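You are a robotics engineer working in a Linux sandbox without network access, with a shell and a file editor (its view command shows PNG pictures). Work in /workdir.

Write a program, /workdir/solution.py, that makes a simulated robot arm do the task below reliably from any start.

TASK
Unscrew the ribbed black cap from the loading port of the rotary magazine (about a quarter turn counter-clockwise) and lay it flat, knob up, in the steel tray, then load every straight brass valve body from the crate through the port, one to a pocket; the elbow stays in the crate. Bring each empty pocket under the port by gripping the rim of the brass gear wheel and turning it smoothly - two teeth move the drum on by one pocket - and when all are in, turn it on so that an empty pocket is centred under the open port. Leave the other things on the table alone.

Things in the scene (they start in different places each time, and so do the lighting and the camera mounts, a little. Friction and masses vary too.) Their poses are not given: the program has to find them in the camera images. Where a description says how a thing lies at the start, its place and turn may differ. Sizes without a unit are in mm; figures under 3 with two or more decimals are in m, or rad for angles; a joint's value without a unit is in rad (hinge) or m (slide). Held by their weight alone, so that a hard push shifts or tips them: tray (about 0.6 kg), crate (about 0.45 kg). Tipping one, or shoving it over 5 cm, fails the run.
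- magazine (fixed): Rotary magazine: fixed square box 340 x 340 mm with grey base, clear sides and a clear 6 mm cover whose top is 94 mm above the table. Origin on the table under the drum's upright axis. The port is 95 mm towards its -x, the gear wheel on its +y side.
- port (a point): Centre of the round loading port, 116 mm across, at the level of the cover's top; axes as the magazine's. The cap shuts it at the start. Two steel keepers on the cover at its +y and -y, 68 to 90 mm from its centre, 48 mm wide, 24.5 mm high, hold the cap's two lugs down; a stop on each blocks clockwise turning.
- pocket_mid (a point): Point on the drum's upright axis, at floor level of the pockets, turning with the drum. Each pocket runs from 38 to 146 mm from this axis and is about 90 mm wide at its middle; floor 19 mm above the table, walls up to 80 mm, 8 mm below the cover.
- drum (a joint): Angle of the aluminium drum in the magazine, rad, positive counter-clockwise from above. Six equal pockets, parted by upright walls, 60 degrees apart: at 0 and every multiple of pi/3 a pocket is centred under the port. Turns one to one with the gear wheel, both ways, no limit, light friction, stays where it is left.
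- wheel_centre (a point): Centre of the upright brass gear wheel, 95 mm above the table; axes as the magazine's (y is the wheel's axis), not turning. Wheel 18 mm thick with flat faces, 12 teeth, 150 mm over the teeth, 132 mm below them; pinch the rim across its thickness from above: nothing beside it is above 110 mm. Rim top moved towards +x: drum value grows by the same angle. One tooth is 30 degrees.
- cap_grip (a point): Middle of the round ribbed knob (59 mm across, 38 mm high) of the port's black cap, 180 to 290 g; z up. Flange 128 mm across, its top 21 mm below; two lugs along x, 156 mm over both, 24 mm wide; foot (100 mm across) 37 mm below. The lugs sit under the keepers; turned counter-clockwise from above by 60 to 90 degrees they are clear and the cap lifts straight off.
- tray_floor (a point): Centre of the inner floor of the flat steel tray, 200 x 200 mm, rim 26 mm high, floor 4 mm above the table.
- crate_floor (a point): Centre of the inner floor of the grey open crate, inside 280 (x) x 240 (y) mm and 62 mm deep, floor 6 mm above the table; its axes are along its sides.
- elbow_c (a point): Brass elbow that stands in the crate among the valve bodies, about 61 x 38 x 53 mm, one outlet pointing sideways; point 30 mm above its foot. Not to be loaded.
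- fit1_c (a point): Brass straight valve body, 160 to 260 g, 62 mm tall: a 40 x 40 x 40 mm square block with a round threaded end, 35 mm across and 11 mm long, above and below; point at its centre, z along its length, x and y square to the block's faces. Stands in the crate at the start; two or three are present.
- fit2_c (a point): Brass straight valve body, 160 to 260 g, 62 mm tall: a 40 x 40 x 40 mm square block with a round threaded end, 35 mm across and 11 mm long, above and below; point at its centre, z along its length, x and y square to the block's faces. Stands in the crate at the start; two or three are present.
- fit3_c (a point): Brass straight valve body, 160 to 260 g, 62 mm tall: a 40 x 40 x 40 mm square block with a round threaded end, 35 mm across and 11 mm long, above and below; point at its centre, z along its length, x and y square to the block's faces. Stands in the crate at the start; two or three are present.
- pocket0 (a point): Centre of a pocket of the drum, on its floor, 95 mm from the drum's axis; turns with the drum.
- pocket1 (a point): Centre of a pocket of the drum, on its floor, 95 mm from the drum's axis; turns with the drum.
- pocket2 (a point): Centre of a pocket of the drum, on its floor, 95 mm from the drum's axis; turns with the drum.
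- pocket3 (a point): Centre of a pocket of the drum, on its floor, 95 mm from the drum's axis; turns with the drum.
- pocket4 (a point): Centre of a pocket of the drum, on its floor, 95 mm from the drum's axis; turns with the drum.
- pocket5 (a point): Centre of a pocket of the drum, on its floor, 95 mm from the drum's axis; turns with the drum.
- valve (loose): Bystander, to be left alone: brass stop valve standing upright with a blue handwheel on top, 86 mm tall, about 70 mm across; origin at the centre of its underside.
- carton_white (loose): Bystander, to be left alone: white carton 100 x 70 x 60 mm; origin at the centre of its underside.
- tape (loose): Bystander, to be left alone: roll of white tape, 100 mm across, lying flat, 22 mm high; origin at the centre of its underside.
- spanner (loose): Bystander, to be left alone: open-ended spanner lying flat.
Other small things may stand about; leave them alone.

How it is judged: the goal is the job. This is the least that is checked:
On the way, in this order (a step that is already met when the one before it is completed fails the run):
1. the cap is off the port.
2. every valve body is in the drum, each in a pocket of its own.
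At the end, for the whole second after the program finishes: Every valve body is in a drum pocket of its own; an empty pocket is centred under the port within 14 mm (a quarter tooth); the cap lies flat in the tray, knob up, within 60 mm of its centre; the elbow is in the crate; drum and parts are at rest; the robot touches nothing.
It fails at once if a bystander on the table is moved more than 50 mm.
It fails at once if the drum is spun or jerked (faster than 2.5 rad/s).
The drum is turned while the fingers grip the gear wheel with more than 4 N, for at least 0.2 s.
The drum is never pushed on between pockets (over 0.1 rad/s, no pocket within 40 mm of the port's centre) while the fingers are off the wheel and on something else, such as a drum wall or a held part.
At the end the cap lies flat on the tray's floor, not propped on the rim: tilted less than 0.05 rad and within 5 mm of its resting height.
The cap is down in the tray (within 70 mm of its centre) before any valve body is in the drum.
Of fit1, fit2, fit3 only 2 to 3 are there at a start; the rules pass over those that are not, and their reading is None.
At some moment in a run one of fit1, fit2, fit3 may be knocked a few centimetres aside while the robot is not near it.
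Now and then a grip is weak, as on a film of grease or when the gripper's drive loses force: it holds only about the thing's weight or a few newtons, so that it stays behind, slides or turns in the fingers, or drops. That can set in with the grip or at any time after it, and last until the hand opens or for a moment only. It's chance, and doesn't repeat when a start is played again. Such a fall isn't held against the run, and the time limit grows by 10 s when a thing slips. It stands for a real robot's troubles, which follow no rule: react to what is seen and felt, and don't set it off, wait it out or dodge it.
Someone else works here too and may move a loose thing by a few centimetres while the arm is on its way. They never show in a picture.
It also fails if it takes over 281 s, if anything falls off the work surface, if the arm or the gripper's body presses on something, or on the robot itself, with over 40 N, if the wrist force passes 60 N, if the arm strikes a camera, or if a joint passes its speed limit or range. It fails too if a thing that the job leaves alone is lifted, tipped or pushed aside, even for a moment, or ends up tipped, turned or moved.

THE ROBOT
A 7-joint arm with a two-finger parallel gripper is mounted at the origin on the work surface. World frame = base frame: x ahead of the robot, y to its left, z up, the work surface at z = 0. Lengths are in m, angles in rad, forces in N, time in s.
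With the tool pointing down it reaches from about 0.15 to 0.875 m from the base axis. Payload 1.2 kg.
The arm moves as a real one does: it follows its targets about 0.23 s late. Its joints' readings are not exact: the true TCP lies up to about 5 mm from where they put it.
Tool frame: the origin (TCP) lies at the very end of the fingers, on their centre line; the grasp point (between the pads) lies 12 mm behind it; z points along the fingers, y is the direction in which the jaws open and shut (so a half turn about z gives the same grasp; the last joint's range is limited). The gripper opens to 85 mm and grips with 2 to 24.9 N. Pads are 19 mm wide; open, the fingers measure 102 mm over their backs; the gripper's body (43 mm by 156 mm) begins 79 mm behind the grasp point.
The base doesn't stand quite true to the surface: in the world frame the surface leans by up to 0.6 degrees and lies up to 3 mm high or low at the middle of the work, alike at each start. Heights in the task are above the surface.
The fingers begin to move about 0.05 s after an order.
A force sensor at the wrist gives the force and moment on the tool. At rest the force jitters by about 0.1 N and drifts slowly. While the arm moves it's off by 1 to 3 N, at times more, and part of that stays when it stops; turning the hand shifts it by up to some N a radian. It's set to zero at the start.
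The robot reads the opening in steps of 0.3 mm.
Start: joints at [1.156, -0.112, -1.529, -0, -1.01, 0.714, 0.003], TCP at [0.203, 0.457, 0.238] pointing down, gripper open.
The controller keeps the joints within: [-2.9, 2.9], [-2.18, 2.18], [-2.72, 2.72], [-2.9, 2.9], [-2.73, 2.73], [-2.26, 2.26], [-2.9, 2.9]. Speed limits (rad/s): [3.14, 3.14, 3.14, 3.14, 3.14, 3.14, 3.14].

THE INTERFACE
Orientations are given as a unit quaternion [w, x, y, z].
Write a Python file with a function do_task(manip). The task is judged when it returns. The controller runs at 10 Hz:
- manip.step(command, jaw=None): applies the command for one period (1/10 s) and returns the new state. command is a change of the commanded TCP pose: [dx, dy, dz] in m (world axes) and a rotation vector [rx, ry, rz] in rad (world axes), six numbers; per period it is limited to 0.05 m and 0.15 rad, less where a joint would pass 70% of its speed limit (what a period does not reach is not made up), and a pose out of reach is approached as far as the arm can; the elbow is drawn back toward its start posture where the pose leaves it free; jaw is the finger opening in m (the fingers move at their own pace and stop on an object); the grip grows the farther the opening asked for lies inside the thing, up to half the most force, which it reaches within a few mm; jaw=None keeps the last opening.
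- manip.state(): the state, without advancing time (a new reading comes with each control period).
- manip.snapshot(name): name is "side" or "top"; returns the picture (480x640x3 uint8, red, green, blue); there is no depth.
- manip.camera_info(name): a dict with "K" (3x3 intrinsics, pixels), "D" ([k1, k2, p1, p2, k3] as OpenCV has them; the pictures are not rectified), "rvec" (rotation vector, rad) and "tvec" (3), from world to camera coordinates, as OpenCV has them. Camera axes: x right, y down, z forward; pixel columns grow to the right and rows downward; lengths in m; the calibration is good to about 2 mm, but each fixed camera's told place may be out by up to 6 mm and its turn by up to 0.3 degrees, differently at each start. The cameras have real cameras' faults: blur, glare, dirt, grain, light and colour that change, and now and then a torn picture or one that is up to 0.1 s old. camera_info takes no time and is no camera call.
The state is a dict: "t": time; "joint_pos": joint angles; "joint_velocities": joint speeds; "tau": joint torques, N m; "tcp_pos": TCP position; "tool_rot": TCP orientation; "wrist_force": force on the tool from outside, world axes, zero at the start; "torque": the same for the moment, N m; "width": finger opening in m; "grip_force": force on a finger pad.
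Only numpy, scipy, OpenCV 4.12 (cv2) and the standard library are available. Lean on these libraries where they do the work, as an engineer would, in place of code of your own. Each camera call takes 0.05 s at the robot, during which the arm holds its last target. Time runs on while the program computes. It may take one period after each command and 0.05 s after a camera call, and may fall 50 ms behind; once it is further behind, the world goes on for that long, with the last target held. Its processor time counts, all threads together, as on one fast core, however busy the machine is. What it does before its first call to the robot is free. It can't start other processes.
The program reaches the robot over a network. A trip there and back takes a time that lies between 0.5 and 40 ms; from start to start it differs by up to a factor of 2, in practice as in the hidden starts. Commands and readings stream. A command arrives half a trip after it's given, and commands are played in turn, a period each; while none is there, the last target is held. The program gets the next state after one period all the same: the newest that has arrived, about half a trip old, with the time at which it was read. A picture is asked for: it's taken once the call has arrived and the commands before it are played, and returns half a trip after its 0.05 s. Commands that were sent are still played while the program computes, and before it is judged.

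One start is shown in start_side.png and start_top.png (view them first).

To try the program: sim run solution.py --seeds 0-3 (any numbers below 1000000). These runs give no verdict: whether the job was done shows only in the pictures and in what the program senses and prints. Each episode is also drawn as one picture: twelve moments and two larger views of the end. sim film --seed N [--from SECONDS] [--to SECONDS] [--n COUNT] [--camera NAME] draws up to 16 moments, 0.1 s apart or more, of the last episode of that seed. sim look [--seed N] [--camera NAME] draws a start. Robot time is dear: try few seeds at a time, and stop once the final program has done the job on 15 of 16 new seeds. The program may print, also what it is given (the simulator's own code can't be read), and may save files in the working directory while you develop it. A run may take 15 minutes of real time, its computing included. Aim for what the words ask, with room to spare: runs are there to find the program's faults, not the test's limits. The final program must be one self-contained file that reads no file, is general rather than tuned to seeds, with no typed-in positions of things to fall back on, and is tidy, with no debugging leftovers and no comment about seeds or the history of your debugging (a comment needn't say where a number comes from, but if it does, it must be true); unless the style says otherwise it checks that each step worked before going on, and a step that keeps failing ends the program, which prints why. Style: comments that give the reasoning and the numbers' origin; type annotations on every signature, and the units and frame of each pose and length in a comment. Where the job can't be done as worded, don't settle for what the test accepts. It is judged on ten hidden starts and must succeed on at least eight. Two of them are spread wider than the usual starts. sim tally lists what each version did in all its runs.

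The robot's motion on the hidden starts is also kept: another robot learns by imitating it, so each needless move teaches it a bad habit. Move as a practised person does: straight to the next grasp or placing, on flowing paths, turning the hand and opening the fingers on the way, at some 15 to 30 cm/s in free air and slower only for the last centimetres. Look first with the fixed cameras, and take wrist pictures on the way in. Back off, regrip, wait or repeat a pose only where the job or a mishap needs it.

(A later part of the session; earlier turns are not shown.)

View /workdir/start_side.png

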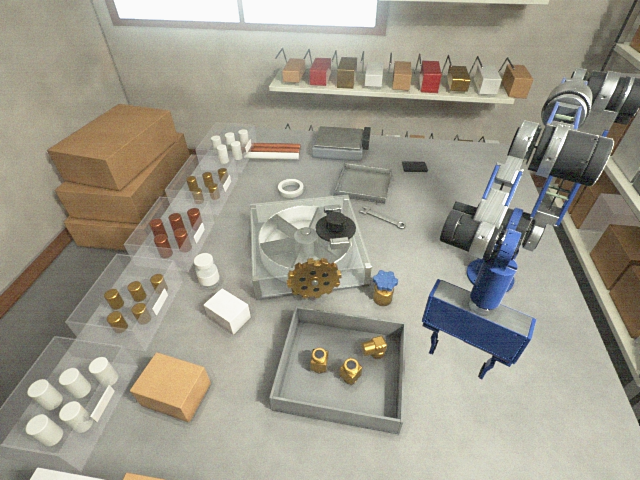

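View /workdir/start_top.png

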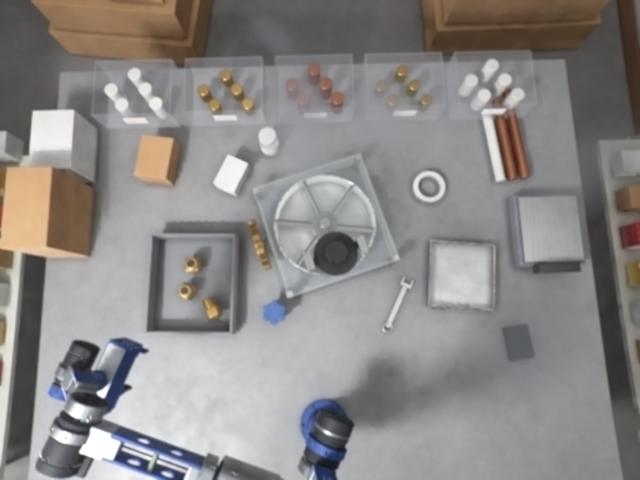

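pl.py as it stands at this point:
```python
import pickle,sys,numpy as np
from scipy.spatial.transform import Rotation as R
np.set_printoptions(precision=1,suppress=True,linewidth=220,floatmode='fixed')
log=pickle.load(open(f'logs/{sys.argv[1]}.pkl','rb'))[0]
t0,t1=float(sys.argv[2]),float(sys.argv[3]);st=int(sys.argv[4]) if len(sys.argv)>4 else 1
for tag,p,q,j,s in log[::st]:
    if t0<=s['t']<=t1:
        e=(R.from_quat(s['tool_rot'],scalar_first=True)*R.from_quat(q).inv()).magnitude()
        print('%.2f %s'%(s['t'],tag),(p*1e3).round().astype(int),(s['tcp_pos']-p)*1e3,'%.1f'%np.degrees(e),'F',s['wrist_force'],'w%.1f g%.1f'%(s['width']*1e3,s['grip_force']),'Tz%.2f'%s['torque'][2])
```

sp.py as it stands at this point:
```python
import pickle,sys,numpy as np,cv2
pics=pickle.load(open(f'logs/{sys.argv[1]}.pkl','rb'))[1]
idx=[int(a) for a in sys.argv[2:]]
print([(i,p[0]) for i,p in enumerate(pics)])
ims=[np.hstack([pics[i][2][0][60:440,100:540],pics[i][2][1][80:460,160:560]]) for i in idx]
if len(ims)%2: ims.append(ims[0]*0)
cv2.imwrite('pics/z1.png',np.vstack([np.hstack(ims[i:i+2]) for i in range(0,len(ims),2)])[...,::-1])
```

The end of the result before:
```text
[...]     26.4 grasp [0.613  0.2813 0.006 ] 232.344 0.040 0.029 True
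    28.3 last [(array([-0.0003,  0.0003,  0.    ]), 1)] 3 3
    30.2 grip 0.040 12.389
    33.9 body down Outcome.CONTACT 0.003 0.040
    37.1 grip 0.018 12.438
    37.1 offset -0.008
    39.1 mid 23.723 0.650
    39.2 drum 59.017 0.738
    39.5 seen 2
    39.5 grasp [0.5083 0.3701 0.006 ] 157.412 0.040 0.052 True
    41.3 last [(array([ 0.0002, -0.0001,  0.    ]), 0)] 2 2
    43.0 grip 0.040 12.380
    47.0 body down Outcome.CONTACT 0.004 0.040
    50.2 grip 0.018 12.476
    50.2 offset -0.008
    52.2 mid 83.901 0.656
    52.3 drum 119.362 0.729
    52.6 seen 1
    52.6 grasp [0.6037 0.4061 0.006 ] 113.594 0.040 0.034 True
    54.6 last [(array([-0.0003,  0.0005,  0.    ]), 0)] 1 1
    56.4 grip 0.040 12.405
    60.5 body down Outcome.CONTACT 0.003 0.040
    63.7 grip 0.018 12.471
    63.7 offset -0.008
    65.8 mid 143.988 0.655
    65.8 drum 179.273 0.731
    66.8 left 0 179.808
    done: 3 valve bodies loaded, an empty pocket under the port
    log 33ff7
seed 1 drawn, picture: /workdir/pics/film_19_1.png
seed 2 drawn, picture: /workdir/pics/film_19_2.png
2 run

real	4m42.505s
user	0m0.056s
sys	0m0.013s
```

```bash
cd /workdir; python3 pl.py 1757d 4.6 8.3 | cut -c1-110;echo; python3 pl.py 33ff7 4.6 7.2 2| cut -c1-110; python3 pl.py 33ff7 16.3 20.4 | cut -c1-110; cat > sp.py <<'E'
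import pickle,sys,numpy as np,cv2
from dev import *
ims=[]
for a in sys.argv[1:]:
    n,ts=a.split(':');log,pics,info=pickle.load(open(f'logs/{n}.pkl','rb'))
    for t in ts.split(','):
        cam='top' if t[-1]=='t' else 'side';t=float(t.rstrip('t'))
        p=min((p for p in pics if p[1]==cam),key=lambda p:abs(p[2]['t']-t))
        u=Camera(cam,info[cam]).pixels(p[2]['tcp_pos'])
        im=cv2.resize(cv2.getRectSubPix(p[3],(100,100),tuple(u.round())),None,fx=4,fy=4,interpolation=cv2.INTER_CUBIC)
        cv2.circle(im,tuple(((u-u.round())*4+200).astype(int)),2,(255,0,0),-1);cv2.putText(im,'%s %.1f'%(n,p[2]['t']),(5,15),0,.5,(255,0,0));ims.append(im)
while len(ims)%4: ims.append(ims[0]*0)
cv2.imwrite('pics/z1.png',np.vstack([np.hstack(ims[i:i+4]) for i in range(0,len(ims),4)])[...,::-1])
E
python3 sp.py 1757d:7.1,8.1,17.7,26.7 33ff7:6.9,11.8,16.3,25.4
```

View /workdir/pics/z1.png

```text
4.68 tocap [ 460 -117  111] [0.3 1.7 5.1] 0.5 F [-1.0  0.6 -0.1] w84.7 g0.0 Tz0.02
4.78 tocap [ 460 -117  111] [0.4 1.6 3.7] 0.5 F [-1.0  0.7  0.0] w84.7 g0.0 Tz0.02
4.88 tocap [ 460 -117  111] [0.4 1.5 3.0] 0.5 F [-0.9  0.6  0.3] w84.7 g0.0 Tz0.01
4.98 tocap [ 460 -117  111] [0.4 1.5 2.7] 0.5 F [-1.1  0.3  0.3] w81.9 g0.0 Tz0.01
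5.08 tocap [ 460 -117  111] [0.4 1.5 2.5] 0.5 F [-1.1  0.7  0.3] w70.6 g0.0 Tz0.02
5.18 tocap [ 460 -117  111] [-1.3  1.8  2.4] 0.5 F [-1.6  1.2  0.3] w58.7 g12.5 Tz0.01
5.28 twist [ 460 -117  111] [-1.0  1.8  2.4] 0.5 F [-1.5  0.9  0.8] w58.7 g12.4 Tz0.00
5.38 twist [ 460 -117  111] [-0.7  1.7  2.4] 2.3 F [-1.6  0.9  1.3] w58.7 g12.4 Tz-0.03
5.48 twist [ 460 -117  111] [-0.4  1.6  2.5] 4.4 F [-1.6  1.0  1.5] w58.7 g12.4 Tz-0.02
5.58 twist [ 460 -117  111] [-0.1  1.6  2.5] 6.6 F [-1.5  0.9  2.0] w58.7 g12.4 Tz-0.03
5.68 twist [ 460 -117  111] [-0.1  1.6  2.5] 8.7 F [-1.6  1.0  2.3] w58.7 g12.4 Tz-0.05
5.78 twist [ 460 -117  111] [0.1 1.4 2.4] 10.5 F [-1.5  0.7  2.6] w58.7 g12.4 Tz-0.04
5.88 twist [ 460 -117  111] [0.2 1.2 2.4] 12.0 F [-1.8  0.9  3.2] w58.7 g12.4 Tz-0.06
5.98 twist [ 460 -117  111] [0.6 1.1 2.5] 13.1 F [-2.5  0.1  3.5] w58.7 g12.4 Tz-0.04
6.08 twist [ 460 -117  111] [0.9 1.0 2.5] 13.9 F [-1.1  0.2  4.4] w58.7 g12.4 Tz-0.09
6.18 twist [ 460 -117  111] [1.1 0.8 2.4] 14.3 F [-1.6  0.4  4.4] w58.7 g12.4 Tz-0.07
6.28 twist [ 460 -117  111] [1.3 0.7 2.4] 14.3 F [-1.5  0.3  4.0] w58.7 g12.4 Tz-0.06
6.38 twist [ 460 -117  111] [1.3 0.3 2.4] 14.0 F [-1.7  0.3  4.0] w58.7 g12.4 Tz-0.06
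6.48 twist [ 460 -117  111] [ 1.3 -0.4  2.4] 13.3 F [-1.0 -0.3  3.4] w58.7 g12.4 Tz-0.07
6.58 twist [ 460 -117  111] [ 1.2 -1.0  2.4] 12.3 F [-1.4 -0.3  4.2] w58.7 g12.4 Tz-0.09
6.68 twist [ 460 -117  111] [ 1.2 -1.5  2.4] 10.9 F [-1.4 -1.2  3.7] w58.7 g12.4 Tz-0.08
6.78 twist [ 460 -117  111] [ 1.1 -1.7  2.4] 9.1 F [-1.3 -0.6  3.8] w58.7 g12.5 Tz-0.08
6.88 twist [ 460 -117  111] [ 1.0 -1.9  2.4] 7.0 F [-0.8 -1.0  3.9] w58.7 g12.5 Tz-0.09
6.98 twist [ 460 -117  111] [ 1.0 -2.0  2.4] 4.5 F [-0.9 -1.2  4.2] w58.7 g12.5 Tz-0.08
7.08 twist [ 460 -117  111] [ 1.0 -2.1  2.4] 2.4 F [-0.9 -1.5  4.0] w58.7 g12.5 Tz-0.09
7.23 totray [ 460 -117  114] [ 1.0 -2.1 -1.0] 1.0 F [-1.0 -3.6  2.6] w58.7 g12.5 Tz-0.12
7.33 totray [ 460 -117  124] [  1.0  -2.1 -10.9] 0.7 F [-1.0 -4.3 -1.2] w58.7 g12.4 Tz-0.10
7.43 totray [ 460 -117  141] [ -2.1  -1.2 -25.8] 0.3 F [-0.7 -5.3 -3.2] w58.7 g12.4 Tz-0.09
7.53 totray [ 460 -117  156] [ -5.1   0.3 -32.7] 0.4 F [-1.6 -4.3 -3.9] w58.7 g12.4 Tz-0.02
7.63 totray [ 460 -119  164] [ -3.8   4.3 -30.5] 0.5 F [  0.0  -0.5 -11.0] w60.0 g12.4 Tz0.03
7.73 totray [ 457 -114  131] [ 2.1 -0.4 17.5] 0.4 F [-0.9 -1.6  0.2] w60.5 g12.1 Tz0.00
7.83 totray [ 457 -114  131] [ 5.9  0.2 19.8] 1.1 F [-0.1 -0.6 -0.8] w60.5 g12.1 Tz-0.01
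7.93 totray [ 457 -114  131] [ 4.1  0.4 14.2] 0.8 F [-0.5 -1.1  0.3] w63.5 g0.0 Tz0.00
8.03 totray [ 457 -114  131] [3.2 3.4 9.3] 0.9 F [-0.7  0.2  0.1] w74.6 g0.0 Tz0.00
8.18 tocap [ 457 -114  133] [2.6 5.4 5.5] 0.7 F [-1.6  1.1  6.9] w84.2 g3.4 Tz0.00
8.28 tocap [ 457 -114  135] [2.7 5.4 3.5] 0.9 F [-1.4  1.1  5.2] w84.4 g2.5 Tz-0.02

4.66 tocap [507 -40 111] [0.4 1.5 3.0] 0.5 F [-0.3 -0.1  0.4] w84.7 g0.0 Tz0.00
4.86 tocap [507 -40 111] [-1.6  1.4  2.5] 0.5 F [-1.1 -0.6  0.4] w70.6 g0.3 Tz-0.01
5.06 twist [507 -40 111] [-1.1 -2.8  2.4] 0.9 F [-1.5 -4.8  0.3] w58.7 g12.4 Tz0.11
5.26 twist [507 -40 111] [ 0.2 -2.7  2.5] 4.6 F [-0.2 -5.2 -0.0] w58.7 g12.4 Tz-0.00
5.46 twist [507 -40 111] [ 0.4 -2.8  2.5] 9.4 F [-0.6 -5.6  0.4] w58.7 g12.4 Tz-0.15
5.66 twist [507 -40 111] [ 0.7 -2.7  2.4] 12.6 F [-0.6 -5.0  1.3] w58.7 g12.4 Tz-0.11
5.86 twist [507 -40 111] [ 0.2 -1.1  2.4] 14.4 F [-1.9 -3.6  4.1] w58.7 g12.4 Tz-0.13
6.06 twist [507 -40 111] [ 0.3 -0.7  2.4] 14.8 F [-2.2 -2.8  5.4] w58.7 g12.4 Tz-0.11
6.26 twist [507 -40 111] [ 0.4 -0.3  2.5] 13.8 F [-2.0 -3.1  4.9] w58.7 g12.4 Tz-0.11
6.46 twist [507 -40 111] [ 0.5 -0.0  2.6] 11.4 F [-2.4 -1.9  5.2] w58.7 g12.4 Tz-0.09
6.66 twist [507 -40 111] [0.5 0.1 2.7] 7.4 F [-2.7 -2.4  5.1] w58.7 g12.4 Tz-0.11
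6.86 twist [507 -40 111] [0.5 0.1 2.7] 2.8 F [-2.3 -2.0  5.6] w58.7 g12.4 Tz-0.11
7.11 twist [507 -40 111] [1.5 5.9 1.1] 0.7 F [-0.0 -0.9  0.2] w72.8 g0.0 Tz0.03
16.42 totray [507 -40 115] [-1.0 -2.1 -1.9] 1.9 F [-2.9 -4.4  3.1] w58.7 g12.4 Tz-0.62
16.52 totray [507 -40 125] [ -1.0  -2.1 -12.2] 1.4 F [-2.1 -4.6  1.5] w58.7 g12.4 Tz-0.69
16.62 totray [507 -40 142] [ -1.2  -2.0 -28.1] 0.6 F [-0.6 -4.9 -4.8] w58.7 g12.5 Tz-0.36
16.72 totray [507 -40 156] [ -0.8  -1.0 -32.8] 0.3 F [-0.5 -5.0 -3.7] w58.7 g12.5 Tz-0.29
16.82 totray [507 -42 165] [ -0.1   2.1 -27.3] 0.3 F [-0.7 -4.4 -2.2] w59.2 g12.3 Tz-0.09
16.92 totray [504 -51 172] [  4.2  15.7 -18.9] 1.5 F [ 0.4 -1.3 -0.5] w59.2 g12.3 Tz0.00
17.02 totray [500 -69 178] [  7.8  34.4 -14.5] 3.3 F [ 0.5  1.8 -1.9] w59.2 g12.3 Tz0.06
17.12 totray [493 -94 183] [ 11.7  45.8 -11.3] 3.9 F [-0.0  1.3 -2.1] w59.2 g12.3 Tz0.01
17.22 totray [ 486 -121  186] [14.7 54.4 -7.9] 5.0 F [-0.2  0.5 -2.1] w59.2 g12.3 Tz0.01
17.32 totray [ 479 -148  188] [16.5 59.3 -4.5] 5.9 F [ 0.3  0.8 -1.1] w59.2 g12.3 Tz0.01
17.47 totray [ 471 -175  188] [14.4 49.8 -0.4] 5.5 F [-0.3 -0.5 -3.1] w59.2 g12.3 Tz0.00
17.57 totray [ 464 -201  188] [15.5 54.7  1.7] 6.3 F [ 0.7  1.1 -2.1] w59.2 g12.3 Tz0.01
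17.67 totray [ 457 -228  186] [16.7 60.5  5.2] 7.1 F [-0.7  0.5 -1.9] w59.2 g12.3 Tz0.01
17.77 totray [ 450 -255  184] [16.3 62.7  7.9] 7.4 F [-1.1 -0.4 -3.0] w59.2 g12.3 Tz0.01
17.87 totray [ 443 -282  180] [17.0 62.8 10.6] 7.2 F [-0.3  0.2 -1.5] w59.2 g12.3 Tz0.01
17.97 totray [ 436 -308  174] [17.1 62.9 14.0] 6.8 F [-0.6 -0.0 -1.9] w59.2 g12.3 Tz-0.01
18.07 totray [ 429 -332  166] [16.7 60.6 18.4] 6.1 F [ 0.1 -0.1 -1.1] w59.2 g12.3 Tz0.02
18.17 totray [ 425 -348  156] [13.9 51.1 22.6] 5.0 F [ 0.5 -0.6 -1.6] w59.2 g12.3 Tz-0.01
18.27 totray [ 423 -356  146] [ 8.4 33.2 25.4] 3.4 F [-0.2 -0.7 -1.8] w59.2 g12.3 Tz-0.01
18.37 totray [ 423 -356  134] [ 4.0 17.5 28.9] 1.7 F [-0.6 -1.0 -1.6] w59.2 g12.3 Tz-0.00
18.47 totray [ 423 -356  115] [ 3.9  9.5 39.0] 1.1 F [ 0.1  0.2 -1.0] w59.2 g12.3 Tz-0.01
18.57 totray [ 423 -356   90] [ 4.8  3.3 48.8] 1.2 F [ 0.3 -0.2 -1.8] w59.2 g12.3 Tz-0.01
18.67 totray [ 423 -356   71] [ 2.6  2.9 48.2] 0.7 F [ 0.2 -1.1 -1.8] w59.2 g12.3 Tz0.00
18.77 totray [ 423 -356   58] [ 0.9  3.1 39.6] 0.4 F [ 0.1  0.3 -2.0] w59.2 g12.3 Tz-0.00
18.87 totray [ 423 -356   51] [ 1.0  2.4 28.7] 0.4 F [ 0.3 -0.4 -2.6] w59.2 g12.3 Tz-0.01
18.97 totray [ 423 -356   45] [ 0.6  2.3 21.7] 0.4 F [-0.3  0.2 -2.5] w59.2 g12.3 Tz0.01
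19.07 totray [ 423 -356   39] [ 0.5  2.1 18.4] 0.4 F [-0.8 -0.4 -2.3] w59.2 g12.3 Tz0.01
19.17 totray [ 423 -356   35] [ 0.7  1.7 15.6] 0.5 F [-0.4 -0.0 -1.8] w59.2 g12.3 Tz0.00
19.27 totray [ 423 -356   33] [ 0.5  1.6 11.0] 0.5 F [-0.3 -0.6 -1.9] w59.2 g12.3 Tz0.01
19.37 totray [ 423 -356   32] [0.4 1.6 8.3] 0.5 F [-0.2 -0.3 -2.1] w59.2 g12.3 Tz0.01
19.47 totray [ 423 -356   30] [0.5 1.4 7.0] 0.5 F [ 0.0 -0.1 -1.9] w59.2 g12.3 Tz-0.01
19.57 totray [ 423 -356   29] [0.6 1.2 6.8] 0.7 F [-0.8 -0.0 -0.4] w59.2 g12.3 Tz0.01
19.67 totray [ 423 -356   27] [0.7 1.1 7.2] 0.7 F [-1.3 -0.1  2.1] w59.2 g12.2 Tz0.04
19.77 totray [ 423 -356   26] [0.9 0.8 7.9] 0.7 F [-1.7  0.2  4.9] w59.0 g12.2 Tz0.07
19.87 totray [ 423 -356   34] [ 1.2  0.2 -0.9] 0.7 F [-1.9 -0.3  5.6] w59.0 g12.3 Tz0.05
19.97 totray [ 423 -356   34] [ 1.9 -0.2 -1.5] 0.8 F [-0.1  0.1 -1.0] w61.7 g0.0 Tz0.00
20.07 totray [ 423 -356   34] [ 1.3  0.6 -1.5] 0.7 F [-0.3 -0.6 -0.1] w72.8 g0.0 Tz0.01
20.17 towheel [ 423 -356   37] [-1.1  3.0 -5.2] 0.1 F [-0.6 -0.2 -0.2] w82.7 g0.0 Tz-0.01
20.27 towheel [ 423 -356   48] [ -0.6   3.0 -14.5] 0.3 F [-0.0 -0.3 -0.9] w84.4 g0.0 Tz0.01
20.37 towheel [ 423 -356   65] [ -1.7   4.0 -26.1] 0.2 F [-0.5 -0.3 -0.9] w84.7 g0.0 Tz0.01
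```

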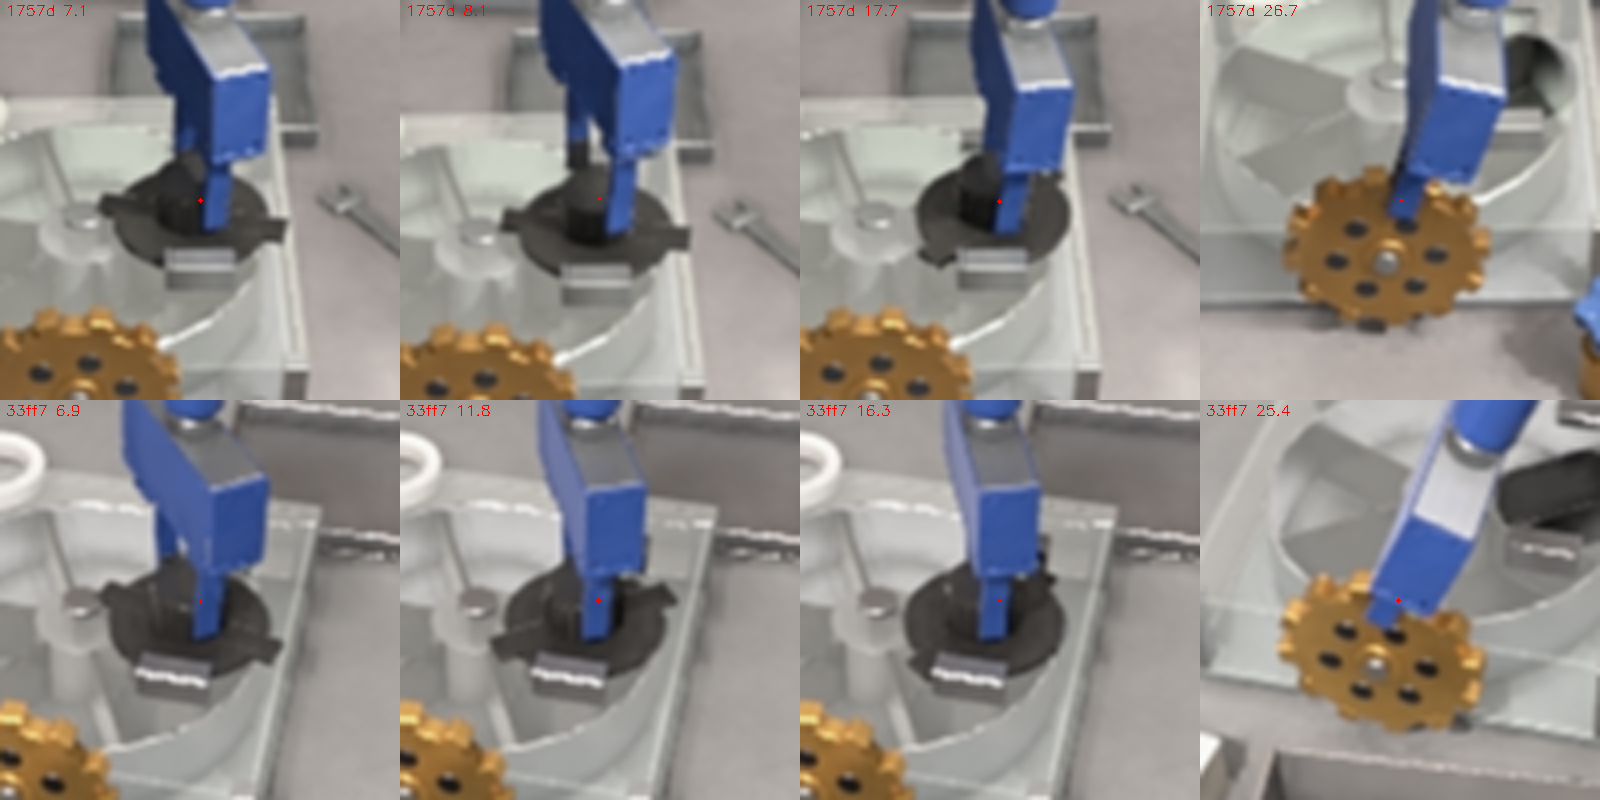

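```bash
cd /workdir; python3 pl.py 33ff7 0 1.3 | cut -c1-110; cat > t9.py <<'E'
from dev import *
import pickle
def L(i): return pickle.load(open(f'data/g_{i}.pkl','rb'))
np.set_printoptions(precision=1,suppress=True,linewidth=200)
rows=[]
for i in range(16):
    d=L(i);top,side=vs=[View(Camera(c,d[c+'_info']),np.mean(d[c],0).astype(np.uint8)) for c in('top','side')]
    m,dr=find_magazine(*vs);R=rot_z(m.yaw);r=[]
    o=lambda p:R@np.r_[p[:2],0]
    for v in vs:
        c=m.to_world(PORT+UP*.101)
        p,_=climb(lambda p:np.abs(v.light(c+o(p)+ARCS*.067)-v.light(c+o(p)+ARCS*.061)).clip(0,1).mean(),[0,0],[.002,.002]);r+=list(p)
    p,_=climb(lambda p:drum_wall_score(top,m,o(p),dr),[0,0],[.002,.002]);r+=list(p)
    P=m.to_world(WHEEL+WHEEL_DISC);y=R[:,1]*.012
    p,_=climb(lambda p:(top.brass(P+o(p))*2-top.brass(P+o(p)+y*1.3)**2-top.brass(P+o(p)-y*1.3)**2).mean(),[0,0],[1e-6,.002]);r+=[p[1]]
    p,_=climb(lambda p:wheel_face_score(side,m,o(p),dr),[0,0],[.002,.002]);r+=list(p)
    r+=list(top.camera.shift[:2])
    rows.append(r)
rows=np.array(rows)*1e3;print('capT capS wallsT wheelT wheelS shift');print(rows);print(np.median(rows,0))
E
python3 t9.py
```

```text
0.10  [203 455 236] [0.0 0.0 0.0] 0.0 F [ 0.0 -0.1 -0.2] w84.7 g0.0 Tz-0.01
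0.96 tocap [203 455 239] [-0.6  1.0 -3.1] 0.0 F [ 0.1 -0.1  0.1] w84.7 g0.0 Tz0.00
1.06 tocap [208 447 245] [-5.0  7.9 -7.6] 0.8 F [-0.0 -0.1  0.0] w84.7 g0.0 Tz0.01
1.16 tocap [216 434 250] [-12.7  20.1  -9.1] 2.3 F [-0.1  0.1  0.0] w84.7 g0.0 Tz0.01
1.26 tocap [228 414 254] [-20.2  33.0  -7.1] 4.2 F [-0.2 -0.5 -0.6] w84.7 g0.0 Tz0.01
capT capS wallsT wheelT wheelS shift
[[ 0.9 -1.   0.2  5.4 -0.2  0.7 -3.1 -0.1  0.3 -2.3  6.2]
 [ 0.4 -1.4  0.4  5.6  0.6 -1.4  4.2 -0.2 -0.5  3.6  0.1]
 [-0.2  0.4  1.7  4.7  0.4 -0.5 -3.   0.3 -1.4  0.2 -2.7]
 [ 0.9  1.5  0.9  2.7 -0.5  0.  -2.4 -0.5  0.1  0.2 -0.1]
 [ 0.2  0.2  0.2  7.2  0.4 -0.1 -2.3 -0.3 -0.4 -3.3 -0.5]
 [-0.4 -0.7 -0.8  4.7  0.5 -0.7  2.3  0.5 -0.6  0.3  0.6]
 [ 0.5 -1.   0.4  3.3  1.  -1.4 -2.1 -0.  -0.2 -1.7 -0.1]
 [ 1.3  0.3  4.5  4.4 -0.8 -0.2 -2.5 -0.  -0.4 -0.2 -1. ]
 [-0.9  2.8 -0.4  5.5 -1.2  2.4  0.  -0.4 -0.5  1.4  2.9]
 [ 0.   0.3 -1.1  8.6  0.  -1.6 -0.3  0.2 -1.1  3.1 -5.1]
 [-0.2  0.7 -0.1  5.2  0.3 -0.9 -3.8 -0.3 -0.7  0.2 -3.4]
 [ 0.6  1.2 -0.8  5.1  0.9  0.6 -1.4 -0.3 -0.2 -7.1  2.4]
 [-1.5  0.3 -0.5 -2.   0.2 -0.   1.5 -0.4 -0.  -0.9  1.7]
 [-1.  -1.2  0.3  3.1 -0.7  0.3  0.4 -0.7 -0.3  4.3  2.7]
 [ 1.  -1.3  2.   4.5 -1.6  0.1  0.7  0.1 -0.5 -2.4  4.3]
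 [ 4.6 -4.2  0.5  7.2 -2.   4.5 -0.4  0.8 -0.9  2.2  0.3]]
[ 0.3  0.2  0.2  4.9  0.1 -0.  -0.9 -0.2 -0.4  0.2  0.2]
```

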